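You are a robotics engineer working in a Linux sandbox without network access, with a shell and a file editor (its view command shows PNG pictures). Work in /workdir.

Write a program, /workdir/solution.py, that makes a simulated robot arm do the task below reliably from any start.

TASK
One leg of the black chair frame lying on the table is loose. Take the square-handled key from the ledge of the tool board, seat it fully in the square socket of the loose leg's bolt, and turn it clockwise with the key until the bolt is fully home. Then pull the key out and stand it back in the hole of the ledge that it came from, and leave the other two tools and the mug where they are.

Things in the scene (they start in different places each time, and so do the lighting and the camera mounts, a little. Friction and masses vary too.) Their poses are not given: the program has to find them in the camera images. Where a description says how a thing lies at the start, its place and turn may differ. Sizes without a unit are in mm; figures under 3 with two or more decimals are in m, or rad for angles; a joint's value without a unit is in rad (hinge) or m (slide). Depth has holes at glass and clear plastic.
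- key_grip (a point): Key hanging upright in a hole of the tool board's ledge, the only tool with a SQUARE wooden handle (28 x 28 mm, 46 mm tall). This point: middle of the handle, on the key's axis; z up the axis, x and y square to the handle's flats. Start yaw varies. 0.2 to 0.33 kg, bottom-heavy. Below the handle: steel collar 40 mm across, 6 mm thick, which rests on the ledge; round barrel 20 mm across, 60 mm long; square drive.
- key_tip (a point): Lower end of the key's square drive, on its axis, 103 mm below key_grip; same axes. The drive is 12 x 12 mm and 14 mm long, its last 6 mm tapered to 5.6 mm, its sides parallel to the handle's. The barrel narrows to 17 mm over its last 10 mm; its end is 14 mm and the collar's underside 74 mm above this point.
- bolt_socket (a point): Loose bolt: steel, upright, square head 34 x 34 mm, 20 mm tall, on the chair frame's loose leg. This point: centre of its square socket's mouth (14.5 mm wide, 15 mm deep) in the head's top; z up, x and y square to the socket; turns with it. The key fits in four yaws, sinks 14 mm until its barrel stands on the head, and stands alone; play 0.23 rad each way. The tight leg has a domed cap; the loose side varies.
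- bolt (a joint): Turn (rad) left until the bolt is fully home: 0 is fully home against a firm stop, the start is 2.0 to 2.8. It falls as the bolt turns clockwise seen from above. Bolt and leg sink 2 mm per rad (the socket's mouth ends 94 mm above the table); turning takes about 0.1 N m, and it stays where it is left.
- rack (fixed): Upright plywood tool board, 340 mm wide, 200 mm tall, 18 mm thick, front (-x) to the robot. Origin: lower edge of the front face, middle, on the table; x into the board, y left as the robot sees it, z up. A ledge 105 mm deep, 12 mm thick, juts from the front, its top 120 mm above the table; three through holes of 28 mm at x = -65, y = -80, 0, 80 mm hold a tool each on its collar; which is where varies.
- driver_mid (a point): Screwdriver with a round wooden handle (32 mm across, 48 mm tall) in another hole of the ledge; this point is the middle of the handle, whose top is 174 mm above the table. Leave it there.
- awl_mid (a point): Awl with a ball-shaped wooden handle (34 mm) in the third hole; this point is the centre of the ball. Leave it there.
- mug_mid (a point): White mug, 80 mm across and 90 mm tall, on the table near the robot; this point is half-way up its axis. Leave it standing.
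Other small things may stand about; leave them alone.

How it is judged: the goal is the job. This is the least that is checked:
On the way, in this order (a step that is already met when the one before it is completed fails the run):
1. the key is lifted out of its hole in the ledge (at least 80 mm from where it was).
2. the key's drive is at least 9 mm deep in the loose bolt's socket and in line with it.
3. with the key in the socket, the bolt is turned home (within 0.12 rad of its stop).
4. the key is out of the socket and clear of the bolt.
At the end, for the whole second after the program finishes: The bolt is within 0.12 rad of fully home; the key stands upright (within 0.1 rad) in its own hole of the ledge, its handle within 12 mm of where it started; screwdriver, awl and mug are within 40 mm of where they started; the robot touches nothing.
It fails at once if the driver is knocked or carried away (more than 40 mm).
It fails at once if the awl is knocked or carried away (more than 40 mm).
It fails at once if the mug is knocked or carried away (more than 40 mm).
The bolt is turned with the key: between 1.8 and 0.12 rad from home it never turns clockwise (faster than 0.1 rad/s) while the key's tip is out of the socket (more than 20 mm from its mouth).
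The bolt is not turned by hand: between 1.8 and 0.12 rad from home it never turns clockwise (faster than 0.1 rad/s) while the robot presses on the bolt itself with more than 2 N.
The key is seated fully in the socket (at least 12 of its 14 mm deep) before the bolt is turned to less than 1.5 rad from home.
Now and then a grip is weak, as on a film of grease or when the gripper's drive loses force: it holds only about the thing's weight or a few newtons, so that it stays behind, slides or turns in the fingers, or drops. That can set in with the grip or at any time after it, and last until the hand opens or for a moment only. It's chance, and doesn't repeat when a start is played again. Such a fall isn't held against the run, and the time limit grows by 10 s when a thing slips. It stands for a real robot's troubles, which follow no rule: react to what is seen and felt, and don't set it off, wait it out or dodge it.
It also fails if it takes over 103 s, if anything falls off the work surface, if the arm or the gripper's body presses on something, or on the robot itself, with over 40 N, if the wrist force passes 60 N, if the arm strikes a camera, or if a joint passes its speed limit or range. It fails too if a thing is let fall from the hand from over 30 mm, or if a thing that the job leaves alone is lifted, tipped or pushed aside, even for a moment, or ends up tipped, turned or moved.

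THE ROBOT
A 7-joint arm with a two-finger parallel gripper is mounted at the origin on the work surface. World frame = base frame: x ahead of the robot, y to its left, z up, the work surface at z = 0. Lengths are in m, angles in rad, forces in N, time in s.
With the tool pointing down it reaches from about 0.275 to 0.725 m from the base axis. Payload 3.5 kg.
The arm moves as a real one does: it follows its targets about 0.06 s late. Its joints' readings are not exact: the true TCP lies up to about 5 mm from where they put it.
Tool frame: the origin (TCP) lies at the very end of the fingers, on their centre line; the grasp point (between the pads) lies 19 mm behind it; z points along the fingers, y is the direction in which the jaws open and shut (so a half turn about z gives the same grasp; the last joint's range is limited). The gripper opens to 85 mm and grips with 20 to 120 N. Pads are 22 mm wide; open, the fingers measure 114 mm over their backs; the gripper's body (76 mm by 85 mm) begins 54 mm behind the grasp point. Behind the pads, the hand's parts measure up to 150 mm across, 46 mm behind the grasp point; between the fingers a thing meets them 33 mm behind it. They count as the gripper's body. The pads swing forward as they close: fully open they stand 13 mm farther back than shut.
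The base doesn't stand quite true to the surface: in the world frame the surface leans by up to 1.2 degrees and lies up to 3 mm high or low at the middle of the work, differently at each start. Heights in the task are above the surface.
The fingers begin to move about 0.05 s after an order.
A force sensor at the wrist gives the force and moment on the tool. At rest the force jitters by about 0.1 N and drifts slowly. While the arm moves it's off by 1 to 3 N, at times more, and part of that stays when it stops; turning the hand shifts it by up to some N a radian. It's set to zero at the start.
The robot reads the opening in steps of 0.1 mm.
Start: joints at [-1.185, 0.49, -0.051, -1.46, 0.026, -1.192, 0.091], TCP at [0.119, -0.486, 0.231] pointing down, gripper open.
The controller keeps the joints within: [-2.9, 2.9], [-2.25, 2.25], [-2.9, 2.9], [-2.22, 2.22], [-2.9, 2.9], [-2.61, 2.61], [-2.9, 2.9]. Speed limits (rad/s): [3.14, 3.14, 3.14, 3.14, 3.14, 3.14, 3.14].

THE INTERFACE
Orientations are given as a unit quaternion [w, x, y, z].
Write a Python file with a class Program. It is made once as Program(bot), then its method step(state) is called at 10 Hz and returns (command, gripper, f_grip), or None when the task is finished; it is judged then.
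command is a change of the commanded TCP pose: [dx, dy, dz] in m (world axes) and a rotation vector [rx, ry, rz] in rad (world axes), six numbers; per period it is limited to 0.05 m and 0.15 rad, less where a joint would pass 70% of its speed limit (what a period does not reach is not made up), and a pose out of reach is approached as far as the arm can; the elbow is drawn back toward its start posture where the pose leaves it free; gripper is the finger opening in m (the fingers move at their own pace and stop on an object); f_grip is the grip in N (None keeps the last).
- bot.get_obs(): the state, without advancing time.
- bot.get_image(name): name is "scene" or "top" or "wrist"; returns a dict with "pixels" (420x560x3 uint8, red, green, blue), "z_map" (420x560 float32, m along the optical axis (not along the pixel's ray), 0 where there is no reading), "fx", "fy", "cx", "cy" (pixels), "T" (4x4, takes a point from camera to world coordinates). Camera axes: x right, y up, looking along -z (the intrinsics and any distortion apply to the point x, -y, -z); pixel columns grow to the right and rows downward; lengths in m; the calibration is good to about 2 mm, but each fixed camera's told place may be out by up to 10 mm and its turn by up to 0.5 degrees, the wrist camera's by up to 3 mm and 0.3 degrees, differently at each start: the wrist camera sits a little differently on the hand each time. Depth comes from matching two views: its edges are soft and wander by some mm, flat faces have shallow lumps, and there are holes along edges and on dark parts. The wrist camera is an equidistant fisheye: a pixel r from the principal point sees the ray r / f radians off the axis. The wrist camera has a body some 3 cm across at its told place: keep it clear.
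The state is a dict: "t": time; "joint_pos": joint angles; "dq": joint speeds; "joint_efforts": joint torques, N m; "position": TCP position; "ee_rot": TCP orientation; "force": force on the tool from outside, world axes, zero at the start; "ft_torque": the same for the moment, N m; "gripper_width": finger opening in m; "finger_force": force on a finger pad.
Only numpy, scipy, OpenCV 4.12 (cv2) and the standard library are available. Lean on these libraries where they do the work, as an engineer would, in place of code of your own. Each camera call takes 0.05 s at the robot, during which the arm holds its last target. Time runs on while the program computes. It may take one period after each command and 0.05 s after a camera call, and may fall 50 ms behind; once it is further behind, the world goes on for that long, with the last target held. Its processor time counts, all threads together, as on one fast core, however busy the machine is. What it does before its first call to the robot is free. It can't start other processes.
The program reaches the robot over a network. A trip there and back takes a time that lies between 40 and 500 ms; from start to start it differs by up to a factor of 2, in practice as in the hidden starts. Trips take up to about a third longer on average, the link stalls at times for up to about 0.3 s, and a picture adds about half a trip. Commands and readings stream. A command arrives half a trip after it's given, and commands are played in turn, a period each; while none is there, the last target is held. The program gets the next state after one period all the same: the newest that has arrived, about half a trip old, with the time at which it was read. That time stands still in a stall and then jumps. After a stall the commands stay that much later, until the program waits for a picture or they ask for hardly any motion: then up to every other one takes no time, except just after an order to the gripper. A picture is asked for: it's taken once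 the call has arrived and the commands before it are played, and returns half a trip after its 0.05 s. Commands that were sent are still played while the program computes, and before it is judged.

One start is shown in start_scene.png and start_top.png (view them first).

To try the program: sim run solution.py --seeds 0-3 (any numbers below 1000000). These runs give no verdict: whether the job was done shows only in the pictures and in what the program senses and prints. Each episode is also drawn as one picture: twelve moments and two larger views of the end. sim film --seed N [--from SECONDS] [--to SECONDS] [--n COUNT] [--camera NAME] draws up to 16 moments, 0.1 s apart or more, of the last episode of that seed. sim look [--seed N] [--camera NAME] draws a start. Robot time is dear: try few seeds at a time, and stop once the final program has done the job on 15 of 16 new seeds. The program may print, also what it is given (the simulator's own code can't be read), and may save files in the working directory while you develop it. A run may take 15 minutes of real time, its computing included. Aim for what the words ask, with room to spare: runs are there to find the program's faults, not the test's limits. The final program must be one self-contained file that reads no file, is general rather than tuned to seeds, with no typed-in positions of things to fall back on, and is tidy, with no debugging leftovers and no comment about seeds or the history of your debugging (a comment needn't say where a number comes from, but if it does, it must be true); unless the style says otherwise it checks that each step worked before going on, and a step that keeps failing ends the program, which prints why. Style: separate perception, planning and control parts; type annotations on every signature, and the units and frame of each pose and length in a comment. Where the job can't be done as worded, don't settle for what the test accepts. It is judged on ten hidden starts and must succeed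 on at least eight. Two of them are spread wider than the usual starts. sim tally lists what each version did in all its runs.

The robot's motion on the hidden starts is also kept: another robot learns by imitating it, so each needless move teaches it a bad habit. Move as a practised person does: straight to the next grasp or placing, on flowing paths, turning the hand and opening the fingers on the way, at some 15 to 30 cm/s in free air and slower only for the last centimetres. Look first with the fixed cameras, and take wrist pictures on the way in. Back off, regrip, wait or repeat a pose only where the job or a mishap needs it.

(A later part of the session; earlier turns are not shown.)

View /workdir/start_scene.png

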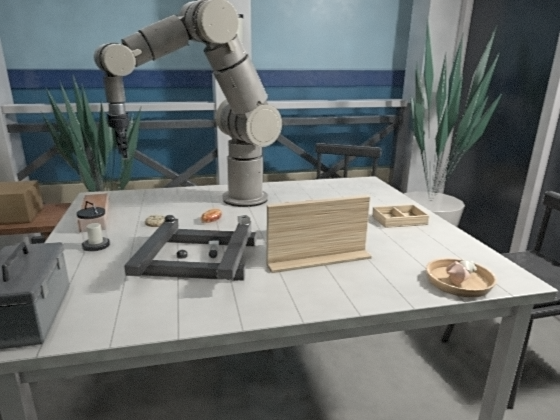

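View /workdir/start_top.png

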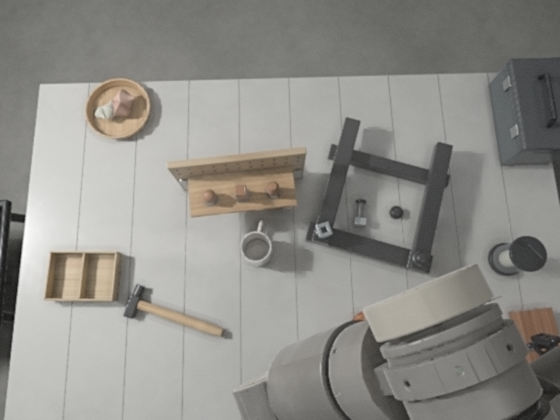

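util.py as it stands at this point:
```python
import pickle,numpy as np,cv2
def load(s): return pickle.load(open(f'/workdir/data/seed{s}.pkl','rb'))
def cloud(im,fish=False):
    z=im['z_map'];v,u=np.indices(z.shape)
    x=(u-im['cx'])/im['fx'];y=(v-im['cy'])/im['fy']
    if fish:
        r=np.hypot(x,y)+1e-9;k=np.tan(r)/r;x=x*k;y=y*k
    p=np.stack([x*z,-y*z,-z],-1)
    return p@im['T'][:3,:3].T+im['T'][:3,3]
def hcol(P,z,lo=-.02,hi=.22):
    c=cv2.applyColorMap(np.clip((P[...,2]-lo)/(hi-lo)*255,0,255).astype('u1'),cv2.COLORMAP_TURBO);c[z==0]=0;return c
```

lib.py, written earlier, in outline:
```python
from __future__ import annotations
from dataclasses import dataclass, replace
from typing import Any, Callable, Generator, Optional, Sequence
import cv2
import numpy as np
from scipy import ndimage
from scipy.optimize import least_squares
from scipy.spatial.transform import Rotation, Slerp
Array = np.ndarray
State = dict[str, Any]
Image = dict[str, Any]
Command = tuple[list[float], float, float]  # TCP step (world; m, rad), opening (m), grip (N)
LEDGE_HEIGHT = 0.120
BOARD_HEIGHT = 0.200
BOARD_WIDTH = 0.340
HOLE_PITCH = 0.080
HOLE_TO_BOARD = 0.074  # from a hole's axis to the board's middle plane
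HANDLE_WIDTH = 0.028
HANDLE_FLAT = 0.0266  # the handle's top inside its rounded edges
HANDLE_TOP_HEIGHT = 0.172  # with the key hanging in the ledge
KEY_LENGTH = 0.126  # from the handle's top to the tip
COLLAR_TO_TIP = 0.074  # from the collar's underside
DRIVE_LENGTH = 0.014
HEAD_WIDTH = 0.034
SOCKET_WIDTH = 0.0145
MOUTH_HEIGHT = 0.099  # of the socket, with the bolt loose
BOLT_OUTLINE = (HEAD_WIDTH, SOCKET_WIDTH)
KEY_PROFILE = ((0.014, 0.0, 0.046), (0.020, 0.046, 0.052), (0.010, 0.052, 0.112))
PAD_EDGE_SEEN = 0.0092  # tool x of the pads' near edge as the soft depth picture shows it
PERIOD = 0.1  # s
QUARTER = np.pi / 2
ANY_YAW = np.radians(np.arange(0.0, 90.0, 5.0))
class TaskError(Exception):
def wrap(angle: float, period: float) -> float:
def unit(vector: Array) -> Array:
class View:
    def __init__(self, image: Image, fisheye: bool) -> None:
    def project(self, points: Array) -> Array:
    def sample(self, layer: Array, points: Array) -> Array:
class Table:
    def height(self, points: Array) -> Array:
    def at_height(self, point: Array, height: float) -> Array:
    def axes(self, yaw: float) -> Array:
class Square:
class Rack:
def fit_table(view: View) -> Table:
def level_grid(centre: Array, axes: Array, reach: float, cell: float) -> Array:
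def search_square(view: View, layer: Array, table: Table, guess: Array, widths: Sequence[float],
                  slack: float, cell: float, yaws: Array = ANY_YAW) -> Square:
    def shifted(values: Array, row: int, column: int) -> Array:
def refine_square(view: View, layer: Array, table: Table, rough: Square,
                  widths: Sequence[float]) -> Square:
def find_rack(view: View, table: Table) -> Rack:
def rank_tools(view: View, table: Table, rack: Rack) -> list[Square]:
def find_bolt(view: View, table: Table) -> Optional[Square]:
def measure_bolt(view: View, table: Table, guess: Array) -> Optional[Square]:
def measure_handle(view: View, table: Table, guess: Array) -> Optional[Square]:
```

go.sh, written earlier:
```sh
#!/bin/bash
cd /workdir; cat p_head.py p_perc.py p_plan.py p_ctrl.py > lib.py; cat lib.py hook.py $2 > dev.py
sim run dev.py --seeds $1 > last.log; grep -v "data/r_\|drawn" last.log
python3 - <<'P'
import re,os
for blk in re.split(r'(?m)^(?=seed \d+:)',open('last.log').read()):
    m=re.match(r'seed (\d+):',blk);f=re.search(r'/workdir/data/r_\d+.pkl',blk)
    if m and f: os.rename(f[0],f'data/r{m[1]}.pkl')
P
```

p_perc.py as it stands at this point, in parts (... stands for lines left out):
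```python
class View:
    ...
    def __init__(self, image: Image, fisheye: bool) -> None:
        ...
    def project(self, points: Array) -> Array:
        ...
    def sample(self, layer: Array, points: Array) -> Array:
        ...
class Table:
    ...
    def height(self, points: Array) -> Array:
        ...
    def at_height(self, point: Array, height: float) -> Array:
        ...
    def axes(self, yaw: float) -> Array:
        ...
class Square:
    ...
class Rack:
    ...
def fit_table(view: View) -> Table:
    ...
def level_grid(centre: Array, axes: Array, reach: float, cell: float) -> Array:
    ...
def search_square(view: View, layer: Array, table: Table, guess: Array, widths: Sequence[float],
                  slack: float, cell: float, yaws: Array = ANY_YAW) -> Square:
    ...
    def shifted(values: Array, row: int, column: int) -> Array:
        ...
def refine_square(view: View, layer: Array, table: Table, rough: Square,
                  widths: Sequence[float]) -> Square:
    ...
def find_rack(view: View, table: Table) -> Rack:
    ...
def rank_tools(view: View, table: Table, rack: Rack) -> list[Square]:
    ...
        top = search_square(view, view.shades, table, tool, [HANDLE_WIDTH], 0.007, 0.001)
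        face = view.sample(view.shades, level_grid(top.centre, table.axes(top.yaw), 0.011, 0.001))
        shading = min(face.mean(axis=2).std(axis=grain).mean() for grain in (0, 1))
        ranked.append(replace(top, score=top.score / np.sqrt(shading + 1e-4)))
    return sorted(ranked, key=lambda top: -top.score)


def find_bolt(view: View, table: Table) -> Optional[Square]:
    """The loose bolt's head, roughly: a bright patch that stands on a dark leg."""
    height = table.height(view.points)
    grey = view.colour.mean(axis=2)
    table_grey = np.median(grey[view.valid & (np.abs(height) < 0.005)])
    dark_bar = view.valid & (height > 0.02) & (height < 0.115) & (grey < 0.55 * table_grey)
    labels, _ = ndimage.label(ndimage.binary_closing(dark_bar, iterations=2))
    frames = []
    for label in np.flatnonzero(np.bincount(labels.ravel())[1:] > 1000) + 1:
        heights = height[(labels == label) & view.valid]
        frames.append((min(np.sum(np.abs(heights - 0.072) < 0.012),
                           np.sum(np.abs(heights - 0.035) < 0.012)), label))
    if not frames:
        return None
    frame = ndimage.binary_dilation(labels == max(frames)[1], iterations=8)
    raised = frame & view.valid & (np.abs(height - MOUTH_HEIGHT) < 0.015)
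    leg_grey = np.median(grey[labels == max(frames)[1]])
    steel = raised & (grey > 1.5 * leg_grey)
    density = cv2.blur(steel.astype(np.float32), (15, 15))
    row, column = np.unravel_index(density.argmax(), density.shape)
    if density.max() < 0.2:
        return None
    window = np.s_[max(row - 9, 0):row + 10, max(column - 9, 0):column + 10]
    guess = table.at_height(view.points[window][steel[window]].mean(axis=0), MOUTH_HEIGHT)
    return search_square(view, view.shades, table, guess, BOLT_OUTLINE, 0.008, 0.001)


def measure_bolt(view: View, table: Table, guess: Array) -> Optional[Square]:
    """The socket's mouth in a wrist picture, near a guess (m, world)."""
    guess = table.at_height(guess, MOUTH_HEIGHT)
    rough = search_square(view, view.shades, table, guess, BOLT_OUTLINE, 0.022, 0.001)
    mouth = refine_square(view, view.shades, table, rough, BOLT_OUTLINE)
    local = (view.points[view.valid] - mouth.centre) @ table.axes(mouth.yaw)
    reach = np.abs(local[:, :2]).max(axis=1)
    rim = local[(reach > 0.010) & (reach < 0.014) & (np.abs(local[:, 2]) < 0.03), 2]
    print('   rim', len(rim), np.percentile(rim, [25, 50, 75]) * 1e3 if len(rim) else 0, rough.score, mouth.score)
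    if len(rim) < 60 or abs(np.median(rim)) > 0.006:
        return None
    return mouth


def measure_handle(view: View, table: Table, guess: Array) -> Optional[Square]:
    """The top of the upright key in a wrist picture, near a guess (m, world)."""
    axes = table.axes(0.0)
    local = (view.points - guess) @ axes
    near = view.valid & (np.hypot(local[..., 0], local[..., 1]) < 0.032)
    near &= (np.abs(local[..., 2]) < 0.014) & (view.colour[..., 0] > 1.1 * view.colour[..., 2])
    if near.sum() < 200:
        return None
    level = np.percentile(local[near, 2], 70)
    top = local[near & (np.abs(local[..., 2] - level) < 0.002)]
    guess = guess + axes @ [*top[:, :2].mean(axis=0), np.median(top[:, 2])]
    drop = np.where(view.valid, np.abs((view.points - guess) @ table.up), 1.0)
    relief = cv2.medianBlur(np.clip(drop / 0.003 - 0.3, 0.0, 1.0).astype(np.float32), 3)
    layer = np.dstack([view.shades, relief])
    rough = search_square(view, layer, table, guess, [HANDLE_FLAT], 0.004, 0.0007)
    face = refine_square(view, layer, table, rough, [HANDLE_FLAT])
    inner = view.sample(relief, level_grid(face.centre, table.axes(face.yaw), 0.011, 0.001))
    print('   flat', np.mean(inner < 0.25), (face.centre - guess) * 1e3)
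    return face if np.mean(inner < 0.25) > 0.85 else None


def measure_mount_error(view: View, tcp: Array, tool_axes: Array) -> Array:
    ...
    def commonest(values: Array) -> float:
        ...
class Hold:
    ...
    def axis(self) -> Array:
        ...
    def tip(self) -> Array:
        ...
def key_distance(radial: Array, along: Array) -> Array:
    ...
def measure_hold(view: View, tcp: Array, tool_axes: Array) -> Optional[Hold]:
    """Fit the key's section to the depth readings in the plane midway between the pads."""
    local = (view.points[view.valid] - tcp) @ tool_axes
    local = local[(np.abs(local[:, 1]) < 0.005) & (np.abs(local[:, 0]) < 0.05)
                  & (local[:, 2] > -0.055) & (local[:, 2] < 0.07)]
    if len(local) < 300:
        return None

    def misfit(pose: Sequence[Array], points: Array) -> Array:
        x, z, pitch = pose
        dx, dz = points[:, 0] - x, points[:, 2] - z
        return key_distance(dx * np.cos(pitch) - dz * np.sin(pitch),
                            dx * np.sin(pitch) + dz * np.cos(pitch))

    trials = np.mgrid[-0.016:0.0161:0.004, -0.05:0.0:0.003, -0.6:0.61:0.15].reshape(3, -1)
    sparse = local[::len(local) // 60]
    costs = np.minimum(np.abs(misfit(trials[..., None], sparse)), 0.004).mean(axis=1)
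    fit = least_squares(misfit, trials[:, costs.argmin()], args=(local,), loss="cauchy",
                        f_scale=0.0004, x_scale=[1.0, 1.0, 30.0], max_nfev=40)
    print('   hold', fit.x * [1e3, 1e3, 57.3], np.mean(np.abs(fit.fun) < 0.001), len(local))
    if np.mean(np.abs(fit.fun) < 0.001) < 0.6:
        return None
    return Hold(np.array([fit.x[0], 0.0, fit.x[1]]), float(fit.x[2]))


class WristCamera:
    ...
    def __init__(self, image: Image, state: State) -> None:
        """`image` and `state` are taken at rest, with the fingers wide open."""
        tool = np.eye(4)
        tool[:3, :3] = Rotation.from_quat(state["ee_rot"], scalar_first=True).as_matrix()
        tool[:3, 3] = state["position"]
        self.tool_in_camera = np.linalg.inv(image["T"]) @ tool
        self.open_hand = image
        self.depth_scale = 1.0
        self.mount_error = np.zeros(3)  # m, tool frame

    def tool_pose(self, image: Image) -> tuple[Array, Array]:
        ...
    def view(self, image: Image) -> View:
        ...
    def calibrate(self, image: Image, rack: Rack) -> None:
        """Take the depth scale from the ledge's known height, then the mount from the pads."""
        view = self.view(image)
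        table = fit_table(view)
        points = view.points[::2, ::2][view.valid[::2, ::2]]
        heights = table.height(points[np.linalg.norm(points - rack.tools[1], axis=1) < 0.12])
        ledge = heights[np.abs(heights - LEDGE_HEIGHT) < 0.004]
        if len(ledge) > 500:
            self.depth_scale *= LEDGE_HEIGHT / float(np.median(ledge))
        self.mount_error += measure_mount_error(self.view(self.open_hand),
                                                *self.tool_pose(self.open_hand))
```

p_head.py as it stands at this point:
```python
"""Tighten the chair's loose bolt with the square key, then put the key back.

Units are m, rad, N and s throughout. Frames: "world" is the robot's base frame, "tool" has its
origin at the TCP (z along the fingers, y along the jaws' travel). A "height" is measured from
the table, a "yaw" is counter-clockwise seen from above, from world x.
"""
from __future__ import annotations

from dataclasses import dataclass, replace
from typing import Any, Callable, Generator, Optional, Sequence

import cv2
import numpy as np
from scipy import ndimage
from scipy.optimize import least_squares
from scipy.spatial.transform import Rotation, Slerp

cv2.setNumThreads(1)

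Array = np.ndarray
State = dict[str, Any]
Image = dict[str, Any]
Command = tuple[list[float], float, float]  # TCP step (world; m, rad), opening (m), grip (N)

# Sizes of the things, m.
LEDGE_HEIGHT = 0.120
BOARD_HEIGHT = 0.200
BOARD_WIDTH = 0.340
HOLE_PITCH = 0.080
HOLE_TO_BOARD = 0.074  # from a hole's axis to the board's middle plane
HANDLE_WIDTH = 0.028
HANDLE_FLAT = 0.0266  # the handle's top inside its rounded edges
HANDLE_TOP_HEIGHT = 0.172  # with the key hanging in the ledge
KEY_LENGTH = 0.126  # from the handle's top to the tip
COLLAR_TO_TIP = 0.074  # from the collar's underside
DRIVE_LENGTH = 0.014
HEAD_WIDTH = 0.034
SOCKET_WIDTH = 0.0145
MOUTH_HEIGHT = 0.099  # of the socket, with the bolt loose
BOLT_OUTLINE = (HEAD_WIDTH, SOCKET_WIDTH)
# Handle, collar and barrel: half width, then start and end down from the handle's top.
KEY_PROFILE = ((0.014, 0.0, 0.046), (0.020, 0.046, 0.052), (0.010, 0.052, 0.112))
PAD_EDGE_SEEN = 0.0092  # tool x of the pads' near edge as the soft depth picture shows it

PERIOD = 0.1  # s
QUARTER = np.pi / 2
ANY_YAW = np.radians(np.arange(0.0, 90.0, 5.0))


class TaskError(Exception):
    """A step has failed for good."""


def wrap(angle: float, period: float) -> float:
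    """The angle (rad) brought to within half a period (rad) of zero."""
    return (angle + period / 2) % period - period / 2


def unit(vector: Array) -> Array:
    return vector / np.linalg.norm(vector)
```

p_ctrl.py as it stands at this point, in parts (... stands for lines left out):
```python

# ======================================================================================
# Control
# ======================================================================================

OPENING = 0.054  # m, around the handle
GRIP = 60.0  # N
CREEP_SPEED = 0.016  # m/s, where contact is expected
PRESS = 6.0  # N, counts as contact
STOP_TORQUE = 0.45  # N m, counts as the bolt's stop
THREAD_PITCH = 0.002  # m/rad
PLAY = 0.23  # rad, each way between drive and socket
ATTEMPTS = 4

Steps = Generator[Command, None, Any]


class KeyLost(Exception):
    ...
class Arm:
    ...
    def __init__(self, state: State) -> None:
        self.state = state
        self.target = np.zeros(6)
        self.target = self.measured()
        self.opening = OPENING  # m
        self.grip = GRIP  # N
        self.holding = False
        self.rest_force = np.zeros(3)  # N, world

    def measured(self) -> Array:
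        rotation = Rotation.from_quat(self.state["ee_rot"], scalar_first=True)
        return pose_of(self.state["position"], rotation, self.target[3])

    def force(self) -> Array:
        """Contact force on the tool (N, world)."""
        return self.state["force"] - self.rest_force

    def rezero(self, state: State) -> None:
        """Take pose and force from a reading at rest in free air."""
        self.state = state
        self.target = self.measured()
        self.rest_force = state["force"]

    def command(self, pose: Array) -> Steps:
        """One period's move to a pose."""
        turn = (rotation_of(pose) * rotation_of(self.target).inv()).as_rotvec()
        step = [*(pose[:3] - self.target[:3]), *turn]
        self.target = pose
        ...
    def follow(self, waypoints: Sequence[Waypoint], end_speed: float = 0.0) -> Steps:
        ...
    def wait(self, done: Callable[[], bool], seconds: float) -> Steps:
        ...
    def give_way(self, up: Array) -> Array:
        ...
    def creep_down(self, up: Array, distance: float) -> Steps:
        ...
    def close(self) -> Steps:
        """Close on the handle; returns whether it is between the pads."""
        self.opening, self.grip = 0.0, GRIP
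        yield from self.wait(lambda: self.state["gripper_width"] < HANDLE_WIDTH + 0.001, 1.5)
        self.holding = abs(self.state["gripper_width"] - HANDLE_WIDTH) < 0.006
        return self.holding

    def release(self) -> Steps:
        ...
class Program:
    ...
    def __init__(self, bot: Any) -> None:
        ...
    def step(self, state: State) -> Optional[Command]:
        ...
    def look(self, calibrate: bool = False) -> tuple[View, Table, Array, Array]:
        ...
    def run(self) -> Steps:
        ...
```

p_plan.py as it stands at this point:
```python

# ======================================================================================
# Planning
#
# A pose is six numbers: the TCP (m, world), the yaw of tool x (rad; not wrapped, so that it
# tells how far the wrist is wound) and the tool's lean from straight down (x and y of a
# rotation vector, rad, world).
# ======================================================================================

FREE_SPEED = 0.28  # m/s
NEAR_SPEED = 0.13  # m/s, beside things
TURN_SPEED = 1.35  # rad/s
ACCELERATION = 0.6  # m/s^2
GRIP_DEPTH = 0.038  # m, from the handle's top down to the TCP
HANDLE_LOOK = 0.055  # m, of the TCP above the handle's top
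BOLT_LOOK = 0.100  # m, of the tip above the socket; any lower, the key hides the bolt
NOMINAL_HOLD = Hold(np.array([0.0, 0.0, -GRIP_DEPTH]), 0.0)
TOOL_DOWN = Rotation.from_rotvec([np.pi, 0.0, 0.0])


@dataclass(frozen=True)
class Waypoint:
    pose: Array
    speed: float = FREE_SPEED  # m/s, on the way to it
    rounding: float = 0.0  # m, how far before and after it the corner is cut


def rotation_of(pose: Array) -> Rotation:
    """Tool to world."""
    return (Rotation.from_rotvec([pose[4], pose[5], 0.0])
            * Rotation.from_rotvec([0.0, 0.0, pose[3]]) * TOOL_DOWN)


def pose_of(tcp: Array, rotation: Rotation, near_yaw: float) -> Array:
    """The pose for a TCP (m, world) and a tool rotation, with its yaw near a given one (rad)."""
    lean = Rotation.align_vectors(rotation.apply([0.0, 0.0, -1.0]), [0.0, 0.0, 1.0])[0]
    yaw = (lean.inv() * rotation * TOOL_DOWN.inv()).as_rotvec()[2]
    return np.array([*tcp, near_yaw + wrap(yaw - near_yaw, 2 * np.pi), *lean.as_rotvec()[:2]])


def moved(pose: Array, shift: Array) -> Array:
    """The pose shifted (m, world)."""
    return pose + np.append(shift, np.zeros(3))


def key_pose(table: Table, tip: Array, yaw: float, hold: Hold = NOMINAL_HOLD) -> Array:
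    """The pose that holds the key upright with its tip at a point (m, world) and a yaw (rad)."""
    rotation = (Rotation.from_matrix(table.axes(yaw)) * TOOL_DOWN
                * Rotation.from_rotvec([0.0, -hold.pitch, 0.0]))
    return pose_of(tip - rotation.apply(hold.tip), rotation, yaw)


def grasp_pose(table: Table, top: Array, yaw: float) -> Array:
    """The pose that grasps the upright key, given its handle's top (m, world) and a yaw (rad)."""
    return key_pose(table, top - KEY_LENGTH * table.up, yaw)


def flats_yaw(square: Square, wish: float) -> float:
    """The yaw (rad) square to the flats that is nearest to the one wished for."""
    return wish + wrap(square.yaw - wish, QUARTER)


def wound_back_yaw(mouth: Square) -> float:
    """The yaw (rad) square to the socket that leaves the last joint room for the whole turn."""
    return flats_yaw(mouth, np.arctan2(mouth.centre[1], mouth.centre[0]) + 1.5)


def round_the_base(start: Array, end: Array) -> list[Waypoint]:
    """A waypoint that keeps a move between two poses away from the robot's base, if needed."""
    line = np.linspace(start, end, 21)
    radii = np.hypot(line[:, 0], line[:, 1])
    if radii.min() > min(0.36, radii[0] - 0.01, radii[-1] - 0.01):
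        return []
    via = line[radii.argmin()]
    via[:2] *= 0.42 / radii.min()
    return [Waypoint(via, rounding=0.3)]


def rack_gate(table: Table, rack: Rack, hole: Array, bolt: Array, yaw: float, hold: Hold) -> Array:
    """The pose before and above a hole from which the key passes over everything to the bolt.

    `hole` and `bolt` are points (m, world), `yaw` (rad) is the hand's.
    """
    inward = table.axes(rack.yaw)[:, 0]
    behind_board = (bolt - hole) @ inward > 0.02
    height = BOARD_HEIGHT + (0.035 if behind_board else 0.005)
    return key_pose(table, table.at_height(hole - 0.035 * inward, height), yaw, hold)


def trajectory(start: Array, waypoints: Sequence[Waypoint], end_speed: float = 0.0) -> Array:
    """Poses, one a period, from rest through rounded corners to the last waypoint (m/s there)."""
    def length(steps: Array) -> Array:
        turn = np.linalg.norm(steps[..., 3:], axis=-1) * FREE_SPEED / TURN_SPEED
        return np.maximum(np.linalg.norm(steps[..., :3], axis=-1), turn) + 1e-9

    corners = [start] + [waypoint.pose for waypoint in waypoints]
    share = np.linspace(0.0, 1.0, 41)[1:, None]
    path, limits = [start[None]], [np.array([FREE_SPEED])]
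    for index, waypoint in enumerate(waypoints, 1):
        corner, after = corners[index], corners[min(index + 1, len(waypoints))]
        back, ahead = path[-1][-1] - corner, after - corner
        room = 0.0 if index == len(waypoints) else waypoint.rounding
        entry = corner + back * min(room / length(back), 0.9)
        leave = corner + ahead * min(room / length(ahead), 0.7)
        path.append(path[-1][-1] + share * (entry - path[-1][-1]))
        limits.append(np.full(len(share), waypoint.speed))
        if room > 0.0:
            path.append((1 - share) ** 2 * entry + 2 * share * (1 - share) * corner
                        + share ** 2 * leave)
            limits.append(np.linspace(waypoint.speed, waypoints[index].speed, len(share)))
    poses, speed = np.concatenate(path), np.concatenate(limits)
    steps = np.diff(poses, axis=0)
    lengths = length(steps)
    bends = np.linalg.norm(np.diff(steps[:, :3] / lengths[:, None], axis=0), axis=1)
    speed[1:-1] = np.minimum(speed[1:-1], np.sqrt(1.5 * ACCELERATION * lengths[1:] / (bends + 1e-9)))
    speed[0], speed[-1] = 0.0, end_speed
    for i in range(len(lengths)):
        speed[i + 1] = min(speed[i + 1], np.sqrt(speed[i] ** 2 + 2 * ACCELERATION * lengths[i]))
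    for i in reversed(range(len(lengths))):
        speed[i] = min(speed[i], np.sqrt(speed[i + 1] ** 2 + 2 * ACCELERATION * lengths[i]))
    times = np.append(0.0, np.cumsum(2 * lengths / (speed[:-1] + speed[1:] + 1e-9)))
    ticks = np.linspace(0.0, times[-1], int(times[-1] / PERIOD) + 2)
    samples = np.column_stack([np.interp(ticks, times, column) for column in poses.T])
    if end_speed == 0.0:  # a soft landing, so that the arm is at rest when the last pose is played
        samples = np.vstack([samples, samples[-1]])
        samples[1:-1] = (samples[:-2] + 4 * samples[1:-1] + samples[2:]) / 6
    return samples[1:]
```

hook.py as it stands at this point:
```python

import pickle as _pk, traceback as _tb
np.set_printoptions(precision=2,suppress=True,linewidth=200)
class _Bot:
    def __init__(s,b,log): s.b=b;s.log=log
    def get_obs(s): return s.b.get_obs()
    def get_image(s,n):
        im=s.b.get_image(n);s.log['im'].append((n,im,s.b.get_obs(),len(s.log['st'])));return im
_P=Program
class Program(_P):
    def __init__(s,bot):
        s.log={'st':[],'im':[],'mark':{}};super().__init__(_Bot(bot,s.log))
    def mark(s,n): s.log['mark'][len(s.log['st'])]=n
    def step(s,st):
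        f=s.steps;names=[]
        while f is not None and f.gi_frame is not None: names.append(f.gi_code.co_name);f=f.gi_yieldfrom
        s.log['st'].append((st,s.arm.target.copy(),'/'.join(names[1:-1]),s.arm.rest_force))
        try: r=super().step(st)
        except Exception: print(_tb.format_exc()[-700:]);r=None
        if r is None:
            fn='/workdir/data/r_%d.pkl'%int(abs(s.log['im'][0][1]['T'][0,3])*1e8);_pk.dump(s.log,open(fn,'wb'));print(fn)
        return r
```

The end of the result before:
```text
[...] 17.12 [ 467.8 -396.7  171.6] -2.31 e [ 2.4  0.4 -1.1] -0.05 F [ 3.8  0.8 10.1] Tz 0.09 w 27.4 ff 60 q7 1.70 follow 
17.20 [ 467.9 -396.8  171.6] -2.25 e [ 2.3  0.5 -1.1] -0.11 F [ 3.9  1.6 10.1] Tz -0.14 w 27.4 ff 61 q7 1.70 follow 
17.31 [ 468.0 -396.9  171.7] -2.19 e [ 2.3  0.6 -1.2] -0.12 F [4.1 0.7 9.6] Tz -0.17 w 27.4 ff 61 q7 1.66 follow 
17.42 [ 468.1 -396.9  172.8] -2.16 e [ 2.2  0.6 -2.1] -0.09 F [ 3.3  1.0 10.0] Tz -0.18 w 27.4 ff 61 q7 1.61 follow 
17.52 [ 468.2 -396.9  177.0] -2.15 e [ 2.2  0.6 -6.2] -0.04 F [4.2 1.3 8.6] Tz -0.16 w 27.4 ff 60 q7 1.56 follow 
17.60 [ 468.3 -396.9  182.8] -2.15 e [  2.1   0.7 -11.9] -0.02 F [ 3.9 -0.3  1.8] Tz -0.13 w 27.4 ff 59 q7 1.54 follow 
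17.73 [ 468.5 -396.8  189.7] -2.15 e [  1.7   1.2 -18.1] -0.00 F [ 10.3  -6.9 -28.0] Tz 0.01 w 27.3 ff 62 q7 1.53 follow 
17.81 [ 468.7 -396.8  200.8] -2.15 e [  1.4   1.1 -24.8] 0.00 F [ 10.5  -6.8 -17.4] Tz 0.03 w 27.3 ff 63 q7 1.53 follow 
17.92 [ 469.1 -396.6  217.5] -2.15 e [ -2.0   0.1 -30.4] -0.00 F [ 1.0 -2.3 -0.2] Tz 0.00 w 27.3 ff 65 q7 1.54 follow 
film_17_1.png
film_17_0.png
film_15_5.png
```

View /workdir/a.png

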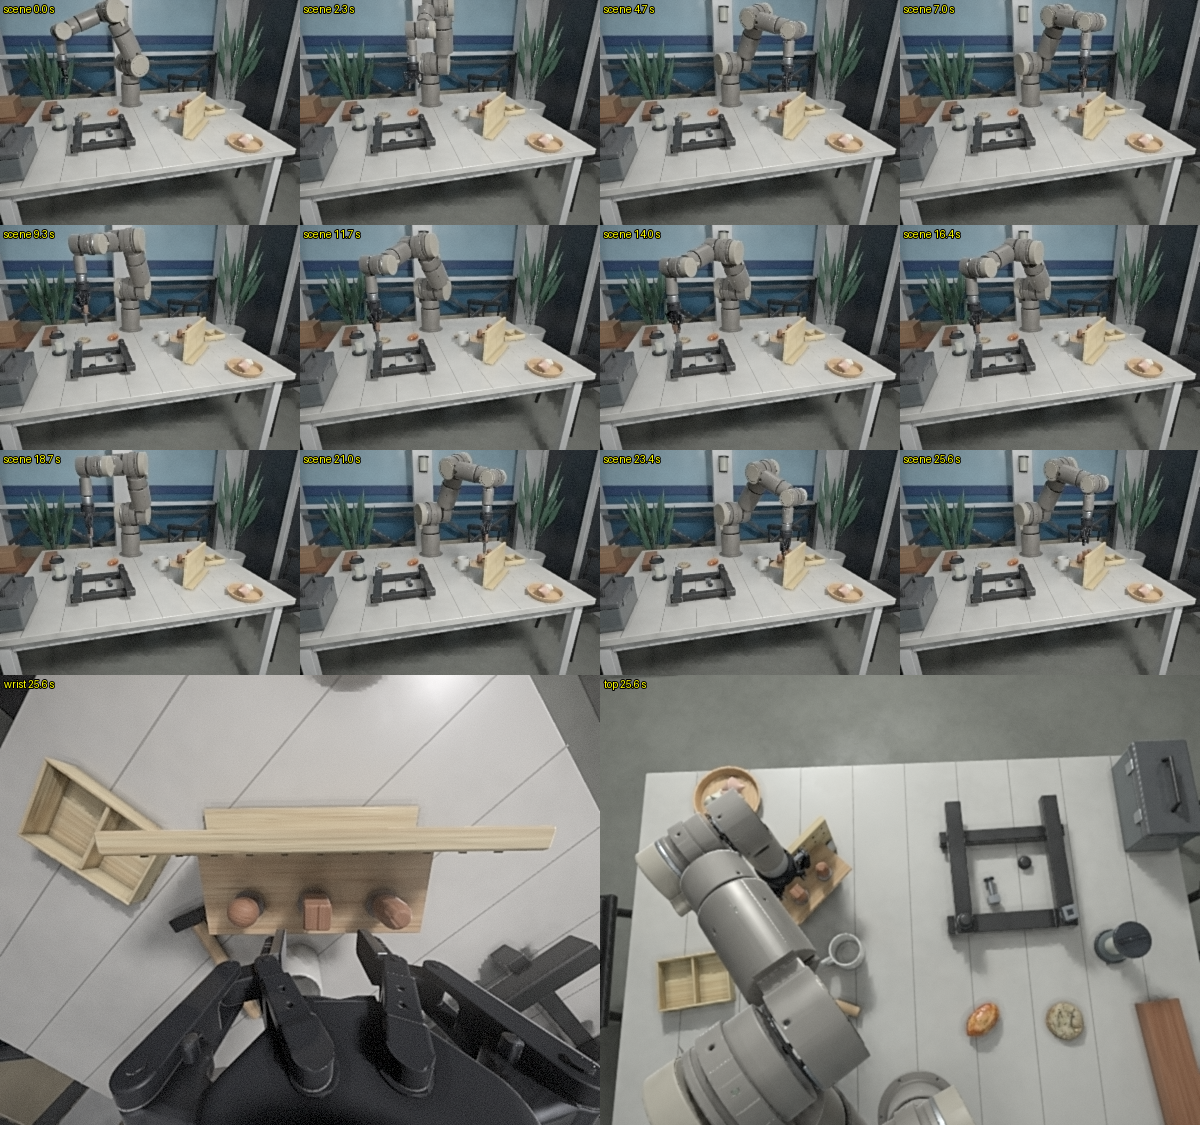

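```bash
cd /workdir; python3 - <<'E'
import re
s=open('p_perc.py').read()
s=re.sub(r"    print\('   .*\n","",s)
a=s.index('def find_bolt');b=s.index('def measure_handle')
s=s[:a]+'''def find_bolt(view: View, table: Table) -> Optional[Square]:
    """The loose bolt's head, roughly: a bright square with a dark middle, on a dark leg."""
    height = table.height(view.points)
    grey = view.colour.mean(axis=2)
    dark = grey < 0.55 * np.median(grey[view.valid & (np.abs(height) < 0.005)])
    leg = view.valid & dark & (np.abs(height - LEG_HEIGHT) < 0.012)
    if not leg.any():
        return None
    leg_grey = np.median(grey[leg])
    steel = view.valid & (np.abs(height - MOUTH_HEIGHT) < 0.015) & (grey > 1.4 * leg_grey)
    density = cv2.blur(steel.astype(np.float32), (15, 15))
    density[cv2.blur(leg.astype(np.float32), (41, 41)) < 0.04] = 0.0
    heads = []
    while density.max() > 0.25 and len(heads) < 3:
        row, column = np.unravel_index(density.argmax(), density.shape)
        window = np.s_[max(row - 9, 0):row + 10, max(column - 9, 0):column + 10]
        density[max(row - 15, 0):row + 16, max(column - 15, 0):column + 16] = 0.0
        guess = table.at_height(view.points[window][steel[window]].mean(axis=0), MOUTH_HEIGHT)
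        head = search_square(view, view.shades, table, guess, BOLT_OUTLINE, 0.008, 0.001)
        grid = level_grid(head.centre, table.axes(head.yaw), 0.014, 0.002)
        face = view.sample(grey, grid)
        rim = np.ones(face.shape, bool)
        rim[3:-3, 3:-3] = False
        level = np.mean(view.sample(steel.astype(np.float32), grid)[rim])
        if level > 0.6 and face[6:-6, 6:-6].mean() < 0.85 * np.percentile(face[rim], 20):
            heads.append(head)
    return max(heads, key=lambda head: head.score, default=None)


def measure_bolt(view: View, table: Table, guess: Array) -> Optional[Square]:
    """The socket's mouth in a wrist picture, near a guess (m, world)."""
    rough = search_square(view, view.shades, table, guess, BOLT_OUTLINE, 0.022, 0.001)
    local = (view.points[view.valid] - rough.centre) @ table.axes(rough.yaw)
    reach = np.abs(local[:, :2]).max(axis=1)
    rim = local[(reach > 0.010) & (reach < 0.014) & (np.abs(local[:, 2]) < 0.03), 2]
    if len(rim) < 120:
        return None
    low, level, high = np.percentile(rim, [20, 50, 80])
    if abs(level) > 0.008 or high - low > 0.004:
        return None
    ray = rough.centre - view.origin
    rough = replace(rough, centre=rough.centre + ray * level / (ray @ table.up))
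    return refine_square(view, view.shades, table, rough, BOLT_OUTLINE)


'''+s[b:]
s=s.replace("< 0.001) < 0.6:","< 0.001) < 0.5:")
open('p_perc.py','w').write(s)
h=open('p_head.py').read()
h=h.replace("MOUTH_HEIGHT =","LEG_HEIGHT = 0.072  # of the top of the chair's legs\nMOUTH_HEIGHT =")
open('p_head.py','w').write(h)

c=open('p_ctrl.py').read()
c=c[:c.index('class Program')]
c=c.replace("GRIP = 60.0  # N","GRIP = 40.0  # N").replace("PRESS = 6.0","PRESS = 5.0").replace("STOP_TORQUE = 0.45  # N m, counts as the bolt's stop\n","""RUNNING_TORQUE = 0.11  # N m, until it has been measured
STOP_TORQUE = 0.07  # N m above the running torque; much more and the drive rides over the socket
LEAST_TURN = 2.0  # rad, that the bolt needs
MOST_TURN = 2.8  # rad
LAST_JOINT_END = 2.8  # rad
""")
c=c.replace('''        self.rest_force = np.zeros(3)  # N, world
''','''        self.rest_force = np.zeros(3)  # N, world
        self.rest_torque = np.zeros(3)  # N m, world
''')
c=c.replace('''    def rezero(self, state: State) -> None:
        """Take pose and force from a reading at rest in free air."""
        self.state = state
        self.target = self.measured()
        self.rest_force = state["force"]
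''','''    def torque(self) -> Array:
        """Contact moment on the tool (N m, world)."""
        return self.state["ft_torque"] - self.rest_torque

    def square_in_fingers(self) -> bool:
        """Whether the pads lie on two flats of the handle."""
        return abs(self.state["gripper_width"] - HANDLE_WIDTH) < 0.002

    def rezero(self) -> None:
        """Take pose and force from the latest reading, made at rest in free air."""
        self.target = self.measured()
        self.rest_force, self.rest_torque = self.state["force"], self.state["ft_torque"]
''')
c=c.replace('''        self.holding = abs(self.state["gripper_width"] - HANDLE_WIDTH) < 0.006
''','''        self.holding = self.square_in_fingers()
''')
c+='''@dataclass(frozen=True)
class Sight:
    """A wrist picture, with the table in it and the hand's pose when it was taken."""

    view: View
    table: Table
    tcp: Array  # m, world
    tool_axes: Array  # columns x, y, z; world


class Program:
    """The job, step by step."""

    def __init__(self, bot: Any) -> None:
        self.bot = bot
        self.arm = Arm(bot.get_obs())
        self.steps = self.run()
        self.hold = NOMINAL_HOLD
        self.turned = 0.0  # rad, that the key has turned in the socket so far
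        self.running_torques: list[float] = []  # N m
        self.tight = False

    def step(self, state: State) -> Optional[Command]:
        self.arm.state = state
        try:
            return next(self.steps, None)
        except TaskError as error:
            print(f"Stopped: {error}.")
            return None

    def run(self) -> Steps:
        self.survey()
        yield from self.fetch_key()
        for _ in range(ATTEMPTS + 1):
            try:
                if not self.arm.holding:
                    yield from self.regain_key()
                if not self.tight:
                    yield from self.seat_key()
                    yield from self.turn_bolt()
                yield from self.stow_key()
                return
            except KeyLost:
                print(f"The key left the fingers at {self.arm.state['t']:.1f} s.")
        raise TaskError("the key keeps slipping out of the fingers")

    # ---- Looking ----

    def survey(self) -> None:
        """Rough places of the table, rack, tools and bolt from the top camera."""
        view = View(self.bot.get_image("top"), fisheye=False)
        self.camera = WristCamera(self.bot.get_image("wrist"), self.bot.get_obs())
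        self.rack_table = self.bolt_table = fit_table(view)
        self.rack = find_rack(view, self.rack_table)
        self.tools = rank_tools(view, self.rack_table, self.rack)
        self.mouth = find_bolt(view, self.bolt_table)

    def look(self, touching: bool = False) -> Sight:
        """Take a wrist picture. Unless the hand is touching something, zero the readings too."""
        image = self.bot.get_image("wrist")
        self.arm.state = self.bot.get_obs()
        if not touching:
            self.arm.rezero()
        if not self.camera.calibrated:
            self.camera.calibrate(image, self.rack)
        view = self.camera.view(image)
        return Sight(view, fit_table(view), *self.camera.tool_pose(image))

    def look_at_key(self, touching: bool = False) -> Sight:
        """Take a wrist picture and measure in it how the key sits in the hand."""
        sight = self.look(touching)
        hold = measure_hold(sight.view, sight.tcp, sight.tool_axes)
        if hold is None:
            self.arm.holding = False
            raise KeyLost
        print('   hold', hold.top * 1e3, round(hold.pitch * 57.3, 1))
        self.hold = hold
        return sight

    def tip(self) -> Array:
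        """Where (m, world) the commanded pose puts the key's tip."""
        return self.arm.target[:3] + rotation_of(self.arm.target).apply(self.hold.tip)

    def over(self, point: Array) -> bool:
        """Whether the hand is above a point (m, world)."""
        return bool(np.linalg.norm(self.arm.target[:2] - point[:2]) < 0.03)

    # ---- Taking the key ----

    def fetch_key(self) -> Steps:
        """Go to the likeliest tool, make sure from close by that it is the key, and grasp it."""
        for tool in self.tools:
            above = look_pose(self.rack_table, tool.centre, flats_yaw(tool, self.rack.yaw))
            yield from self.arm.follow([*round_the_base(self.arm.target, above), Waypoint(above)])
            sight = self.look()
            self.rack_table = table = sight.table
            tops = (measure_handle(sight.view, table, table.at_height(t.centre, HANDLE_TOP_HEIGHT))
                    for t in self.tools)
            top = next((top for top in tops if top is not None), None)
            if top is not None:
                break
        else:
            raise TaskError("none of the tools has a square handle")
        if self.mouth is None:  # the arm stood in the top camera's way at the start
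            self.mouth = find_bolt(View(self.bot.get_image("top"), fisheye=False), self.bolt_table)
        if self.mouth is None:
            raise TaskError("the loose bolt is not to be seen")
        self.home = top.centre
        yaw = flats_yaw(top, self.arm.target[3])
        if abs(yaw - self.rack.yaw) > QUARTER / 2 + 0.1:  # the hand would come too near the board
            yaw = flats_yaw(top, self.rack.yaw)
        yield from self.grasp(table, top.centre, yaw)

    def grasp(self, table: Table, top: Array, yaw: float) -> Steps:
        """Close on the upright key, given its handle's top (m, world) and the hand's yaw (rad)."""
        pose = grasp_pose(table, top, yaw)
        clear = moved(pose, (GRIP_DEPTH + 0.012) * table.up)
        from_above = (self.arm.target[:3] - top) @ table.up > 0.0
        yield from self.arm.follow([*([Waypoint(clear, rounding=0.02)] if from_above else []),
                                    Waypoint(pose, NEAR_SPEED)])
        self.hold = NOMINAL_HOLD
        yield from self.arm.close()

    def regain_key(self) -> Steps:
        """Find the key where it stayed or fell, and grasp it again."""
        arm = self.arm
        yield from arm.release()
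        socket_top = self.mouth.centre + (KEY_LENGTH - DRIVE_LENGTH) * self.bolt_table.up
        at_rack = (np.linalg.norm(arm.target[:2] - self.home[:2])
                   < np.linalg.norm(arm.target[:2] - socket_top[:2]))
        table, guess = (self.rack_table, self.home) if at_rack else (self.bolt_table, socket_top)
        wish = self.rack.yaw if at_rack else arm.target[3]
        above = look_pose(table, guess, wish)
        yield from arm.follow([Waypoint(above)])
        top = measure_handle(self.look().view, table, guess)
        if top is None:
            raise TaskError("the key has fallen")
        if not at_rack and not self.tight:
            wish = wound_back_yaw(replace(top, centre=self.mouth.centre))
        yield from self.grasp(table, top.centre, flats_yaw(top, wish))
        if not arm.holding:
            raise KeyLost

    def regrip_in_socket(self) -> Steps:
        """Let the key stand in the socket and take hold of it afresh."""
        arm, table = self.arm, self.bolt_table
        yield from arm.release()
        guess = self.mouth.centre + (KEY_LENGTH - DRIVE_LENGTH) * table.up
        top = measure_handle(self.look().view, table, guess)
        if top is None or arm.state["joint_pos"][6] > LAST_JOINT_END - 0.5:
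            raise KeyLost
        yield from self.grasp(table, top.centre, flats_yaw(top, arm.target[3]))
        if not arm.holding:
            raise KeyLost

    # ---- At the bolt ----

    def seat_key(self) -> Steps:
        """Carry the key to the bolt and sink it into the socket until it stands on the head."""
        arm = self.arm
        if self.over(self.mouth.centre) and self.depth() > 0.0:
            return
        for attempt in range(ATTEMPTS):
            yaw = wound_back_yaw(self.mouth)
            spot = self.mouth.centre + self.bolt_table.axes(yaw) @ [-0.008 * (1 + attempt), 0.0, BOLT_LOOK]
            above = key_pose(self.bolt_table, spot, yaw, self.hold)
            way = self.way_up()
            yield from arm.follow([*way, *round_the_base(way[-1].pose, above), Waypoint(above)])
            sight = self.look_at_key()
            self.bolt_table = table = sight.table
            mouth = measure_bolt(sight.view, table, table.at_height(self.mouth.centre, MOUTH_HEIGHT))
            if mouth is None:
                continue
            print('   mouth', (mouth.centre - self.mouth.centre) * 1e3, table.height(mouth.centre))
            self.mouth, yaw = mouth, flats_yaw(mouth, yaw)
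            high, low = (key_pose(table, mouth.centre + gap * table.up, yaw, self.hold)
                         for gap in (0.035, 0.002))
            yield from arm.follow([Waypoint(high, rounding=0.025), Waypoint(low, NEAR_SPEED)], CREEP_SPEED)
            felt = yield from arm.creep_down(table.up, 0.002 + DRIVE_LENGTH + 0.0015)
            print('   seat', felt, self.depth())
            if not felt or self.depth() < DRIVE_LENGTH - 0.001 or self.slipped():
                self.look_at_key(touching=True)
                print('   seat2', self.depth())
                if self.depth() < DRIVE_LENGTH - 0.002:
                    continue
                if self.slipped():
                    yield from self.regrip_in_socket()
            return
        raise TaskError("the key does not go into the socket")

    def depth(self) -> float:
        """How far (m) the key's tip is below the socket's mouth, by the arm's readings."""
        pose = self.arm.measured()
        tip = pose[:3] + rotation_of(pose).apply(self.hold.tip)
        return float((self.mouth.centre - tip) @ self.bolt_table.up)

    def slipped(self) -> bool:
        """Whether the key was last seen to sit in the hand otherwise than it was grasped."""
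        return bool(np.linalg.norm(self.hold.tip - NOMINAL_HOLD.tip) > 0.006)

    def way_up(self) -> list[Waypoint]:
        """Waypoints that draw the key straight out of where it is, up to carrying height."""
        start, tip = self.arm.target, self.tip()
        if self.over(self.home):
            table = self.rack_table
            clear = moved(start, max(LEDGE_HEIGHT + 0.04 - table.height(tip), 0.0) * table.up)
            gate = rack_gate(table, self.rack, self.home, self.mouth.centre, start[3], self.hold)
            return [Waypoint(clear, 0.2, 0.03), Waypoint(gate, rounding=0.06)]
        table = self.bolt_table
        rise = carry_height(table, self.rack, self.home, self.mouth.centre) - table.height(tip)
        return [Waypoint(moved(start, min(0.016, rise / 2) * table.up), 0.07, 0.003),
                Waypoint(moved(start, rise * table.up), rounding=0.07)]

    def turn_bolt(self) -> Steps:
        """Turn until the stop is felt, taking a fresh grip if the key turns in the fingers."""
        for _ in range(ATTEMPTS):
            self.tight = yield from self.stroke()
            if self.tight:
                return
            yield from self.regrip_in_socket()
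        raise TaskError("the bolt's stop cannot be felt")

    def stroke(self) -> Steps:
        """One clockwise stroke that follows the sinking bolt; returns whether it met the stop."""
        arm, table = self.arm, self.bolt_table
        tip, yaw, speed = self.tip(), arm.target[3], 0.0
        start, mouth = yaw, self.mouth
        waited = 0
        while arm.square_in_fingers() and arm.state["joint_pos"][6] < LAST_JOINT_END:
            torque, done = float(arm.torque() @ table.up), start - arm.measured()[3]
            known = len(self.running_torques) >= 5
            running = np.median(self.running_torques) if known else RUNNING_TORQUE
            if torque > running + STOP_TORQUE:
                print('   stop', self.turned, done, running, torque)
                self.stop_yaw = start - done
                return True
            if done > 2 * PLAY and self.turned < LEAST_TURN:
                self.running_torques.append(torque)
            if start - yaw > MOST_TURN + 3 * PLAY or waited > 20:
                break
            slow = np.clip((self.turned - LEAST_TURN + 0.1) / 0.3, 0.0, 1.0)
            speed = min(speed + 0.4, 1.2 - 0.82 * slow)
            lead = start - yaw - done
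            turn = np.clip(0.5 - 0.36 * slow - lead, 0.0, speed * PERIOD)
            waited = waited + 1 if turn == 0.0 else 0
            yaw -= turn
            self.turned += turn
            sink = THREAD_PITCH * turn * (start - yaw > PLAY)
            self.mouth = replace(self.mouth, centre=self.mouth.centre - sink * table.up, yaw=yaw)
            ease = np.clip((arm.force() @ table.up - PRESS) * 2e-5, -1e-4, 5e-4)
            tip = tip + arm.give_way(table.up) + (ease - sink) * table.up
            yield from arm.command(key_pose(table, tip, yaw, self.hold))
        return False

    # ---- Putting the key back ----

    def stow_key(self) -> Steps:
        """Carry the key to its hole, set it down on its collar, let go and check that it stands."""
        arm, table, yaw = self.arm, self.rack_table, self.rack.yaw
        hanging = self.home - KEY_LENGTH * table.up
        way = []
        if self.stop_yaw is not None:  # back into the play, so that the drive comes out freely
            slack = key_pose(self.bolt_table, self.tip(), self.stop_yaw + PLAY, self.hold)
            way = [replace(point, pose=point.pose + slack - arm.target) for point in self.way_up()]
            way.insert(0, Waypoint(slack, rounding=0.004))
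            self.stop_yaw = None
        elif not self.over(self.home):
            way = self.way_up()
        if way:
            gate = rack_gate(table, self.rack, self.home, self.mouth.centre, yaw, self.hold)
            above = key_pose(table, table.at_height(hanging, LEDGE_HEIGHT + 0.04), yaw, self.hold)
            yield from arm.follow([*way, *round_the_base(way[-1].pose, gate),
                                   Waypoint(gate, rounding=0.06), Waypoint(above)])
            self.look_at_key()
            high, low = (key_pose(table, hanging + gap * table.up, yaw, self.hold)
                         for gap in (COLLAR_TO_TIP + 0.008, 0.003))
            yield from arm.follow([Waypoint(high, rounding=0.01), Waypoint(low, NEAR_SPEED)], CREEP_SPEED)
            yield from arm.creep_down(table.up, 0.003)
        yield from arm.release()
        yield from arm.follow([Waypoint(moved(arm.target, (GRIP_DEPTH + 0.04) * table.up), 0.2)])
        top = measure_handle(self.look().view, table, self.home)
        if top is None or np.linalg.norm(top.centre - self.home) > 0.008:
            raise KeyLost
        print('   end', (top.centre - self.home) * 1e3)
        print("The bolt is home and the key is back in its hole.")
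'''
open('p_ctrl.py','w').write(c)
s=open('p_perc.py').read()
s=s.replace("        self.depth_scale = 1.0\n","        self.calibrated = False\n        self.depth_scale = 1.0\n").replace("*self.tool_pose(self.open_hand))\n","*self.tool_pose(self.open_hand))\n        self.calibrated = True\n")
open('p_perc.py','w').write(s)
p=open('p_plan.py').read()
a=p.index('def rack_gate');b=p.index('def trajectory')
p=p[:a]+'''def carry_height(table: Table, rack: Rack, hole: Array, bolt: Array) -> float:
    """Height (m) at which the tip clears everything between hole and bolt (m, world)."""
    behind_board = (bolt - hole) @ table.axes(rack.yaw)[:, 0] > 0.02
    return BOARD_HEIGHT + (0.035 if behind_board else 0.005)


def rack_gate(table: Table, rack: Rack, hole: Array, bolt: Array, yaw: float, hold: Hold) -> Array:
    """The pose above and before the hole where the way to the bolt begins (m, world; rad)."""
    tip = hole - 0.035 * table.axes(rack.yaw)[:, 0]
    return key_pose(table, table.at_height(tip, carry_height(table, rack, hole, bolt)), yaw, hold)


'''+p[b:]
p=p.replace('''def flats_yaw''','''def look_pose(table: Table, top: Array, yaw: float) -> Array:
    """The pose from which the wrist camera sees a handle's top (m, world), at a yaw (rad)."""
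    return grasp_pose(table, top + (GRIP_DEPTH + HANDLE_LOOK) * table.up, yaw)


def flats_yaw''')
open('p_plan.py','w').write(p)
k=open('hook.py').read()
k=k.replace("        if r is None:\n","        if r is None:\n            try: s.check()\n            except Exception as e: print('check failed',e)\n")
k+='''    def check(s):
        def rel(im):
            v=View(im,False);t=fit_table(v);b=find_bolt(v,t);b=refine_square(v,v.shades,t,b,BOLT_OUTLINE);return v,t,b
        v,t,b=rel(s.log['im'][0][1]);h=t.height(v.points)
        m=v.valid&(abs(h-.072)<.01)&(v.colour.mean(2)<90)&(np.linalg.norm(v.points-b.centre,axis=2)<.45)
        lab,n=ndimage.label(m);ys=[]
        for i in range(1,n+1):
            p=v.points[lab==i][:,:2]
            if len(p)>700 and np.ptp(p[:,0])>.22: d=cv2.fitLine(p.astype('f4'),cv2.DIST_L2,0,1e-4,1e-4);ys.append(np.arctan(d[1,0]/d[0,0]))
        fy=np.mean(ys)
        print('   CHECK start %.2f'%((b.yaw-fy)%QUARTER+QUARTER),end=' ')
        _,_,e=rel(s.bot.get_image('top'));print('end %.3f'%wrap(e.yaw-fy,QUARTER))
'''
open('hook.py','w').write(k)
E
cat p_head.py p_perc.py p_plan.py p_ctrl.py > lib.py; python3 - <<'E'
from util import *
from lib import *
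for s in range(12):
    v=View(load(s)['top'],False);t=fit_table(v);print(find_bolt(v,t))
E
./go.sh 2-7
```

```text
Square(centre=array([ 0.46795158, -0.40475198,  0.10226707]), yaw=0.08726646259971647, score=8.016912430524826)
Square(centre=array([ 0.46612452, -0.37779054,  0.09468077]), yaw=1.1344640137963142, score=7.084657423198223)
Square(centre=array([ 0.37275597, -0.34383791,  0.10155369]), yaw=0.6981317007977318, score=7.964477896690369)
Square(centre=array([ 0.39813424, -0.42965684,  0.09461969]), yaw=0.7853981633974483, score=7.015741877257824)
Square(centre=array([ 0.44473253, -0.30989909,  0.09570683]), yaw=0.7853981633974483, score=8.100151360034943)
Square(centre=array([ 0.61615124, -0.0444759 ,  0.09679598]), yaw=0.9599310885968813, score=7.491822361946106)
Square(centre=array([ 0.61503342, -0.00094068,  0.10211387]), yaw=1.0471975511965976, score=7.34975203871727)
Square(centre=array([ 0.52965459, -0.23616059,  0.09020404]), yaw=0.5235987755982988, score=8.013193786144257)
Square(centre=array([ 0.50782894, -0.11883611,  0.10517552]), yaw=0.5235987755982988, score=8.262382447719574)
Square(centre=array([ 0.63459171, -0.06750829,  0.09741641]), yaw=1.0471975511965976, score=7.968733578920364)
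Square(centre=array([ 0.46378665, -0.25523181,  0.0990131 ]), yaw=0.6981317007977318, score=8.015941262245178)
Square(centre=array([ 0.43361242, -0.00904961,  0.09270296]), yaw=0.3490658503988659, score=8.102611750364304)
seed 2: ran (25.32 s, 0.4 s of it while the program computed)
  peaks (forces smoothed over 0.04 s; joint_speed as a share of its limit): {'wrist_N': 23.29, 'joint_speed': 0.35}
  printed:
       hold [ -2.52   0.   -37.85] 0.0
       mouth [-12.76  -6.83  -8.68] 0.0987223095913384
       seat True 0.013783418639078693
       stop 2.982298398352932 2.893369034382796 0.10866147192185703 0.23877673697753796
       hold [ -2.69   0.   -37.91] 0.2
       end [1.4  1.44 0.38]
    The bolt is home and the key is back in its hole.
       CHECK start 2.56 end -0.004
seed 3: ran (29.84 s, 0.33 s of it while the program computed)
  peaks (forces smoothed over 0.04 s; joint_speed as a share of its limit): {'wrist_N': 21.62, 'joint_speed': 0.36}
  printed:
       hold [ -0.87   0.   -38.  ] -0.3
       mouth [-6.9   3.45 -1.19] 0.09847214688977106
       seat True 0.01374748467151163
       stop 2.9630951140348607 2.8569838516289083 0.11015056785734212 0.18416204049931612
       hold [ -1.15   0.   -37.94] -0.0
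       end [0.13 3.03 0.22]
    The bolt is home and the key is back in its hole.
       CHECK start 2.53 end -0.020
seed 4: ran (26.31 s, 0.3 s of it while the program computed)
  peaks (forces smoothed over 0.04 s; joint_speed as a share of its limit): {'wrist_N': 22.37, 'joint_speed': 0.36}
  printed:
       hold [ -1.31   0.   -37.92] -0.1
       mouth [ 3.43 -5.46  6.55] 0.09891655160369123
       seat True 0.013812410254972577
       stop 3.178201864180287 3.0753542555356455 0.10815439235569094 0.22631476927869343
       hold [ -1.25   0.   -37.9 ] -0.7
       end [0.09 2.82 0.22]
    The bolt is home and the key is back in its hole.
       CHECK start 2.65 check failed 'NoneType' object has no attribute 'yaw'
seed 5: ran (25.02 s, 0.32 s of it while the program computed)
  peaks (forces smoothed over 0.04 s; joint_speed as a share of its limit): {'wrist_N': 18.71, 'joint_speed': 0.36}
  printed:
       hold [ -0.6    0.   -36.43] -0.4
       mouth [ 0.79 -4.59 -0.52] 0.09924443710508396
       seat True 0.013737847972529138
       stop 3.290522777369002 3.1935502875804733 0.10019748989654167 0.20885510681415007
       hold [ -0.5    0.   -36.38] -0.5
       end [0.7  2.79 0.27]
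    The bolt is home and the key is back in its hole.
       CHECK start 2.75 end 0.076
seed 6: ran (25.82 s, 0.23 s of it while the program computed)
  peaks (forces smoothed over 0.04 s; joint_speed as a share of its limit): {'wrist_N': 19.74, 'joint_speed': 0.44}
  printed:
       hold [ -0.6    0.   -37.68] -0.4
       mouth [ 1.19 -5.25  0.54] 0.0991336033227896
       seat True 0.013739427043069304
       stop 3.2635712463824653 3.1450200615532267 0.14745870164067387 0.23166600394207865
       hold [ -0.85   0.   -37.66] -0.1
       end [2.04 1.51 0.14]
    The bolt is home and the key is back in its hole.
       CHECK start 2.78 end -0.036
seed 7: ran (24.79 s, 0.44 s of it while the program computed)
  peaks (forces smoothed over 0.04 s; joint_speed as a share of its limit): {'wrist_N': 20.77, 'joint_speed': 0.36}
  printed:
       hold [ -0.96   0.   -38.19] -0.6
       mouth [-5.55 -4.05  6.97] 0.09842137009417354
       seat True 0.013935683534898668
       stop 2.851911215347738 2.7727133116571414 0.12075004718453153 0.2417363895725908
       hold [ -1.     0.   -38.14] -0.6
       end [1.03 1.3  0.19]
    The bolt is home and the key is back in its hole.
       CHECK start 2.35 end 0.047
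6 run
```

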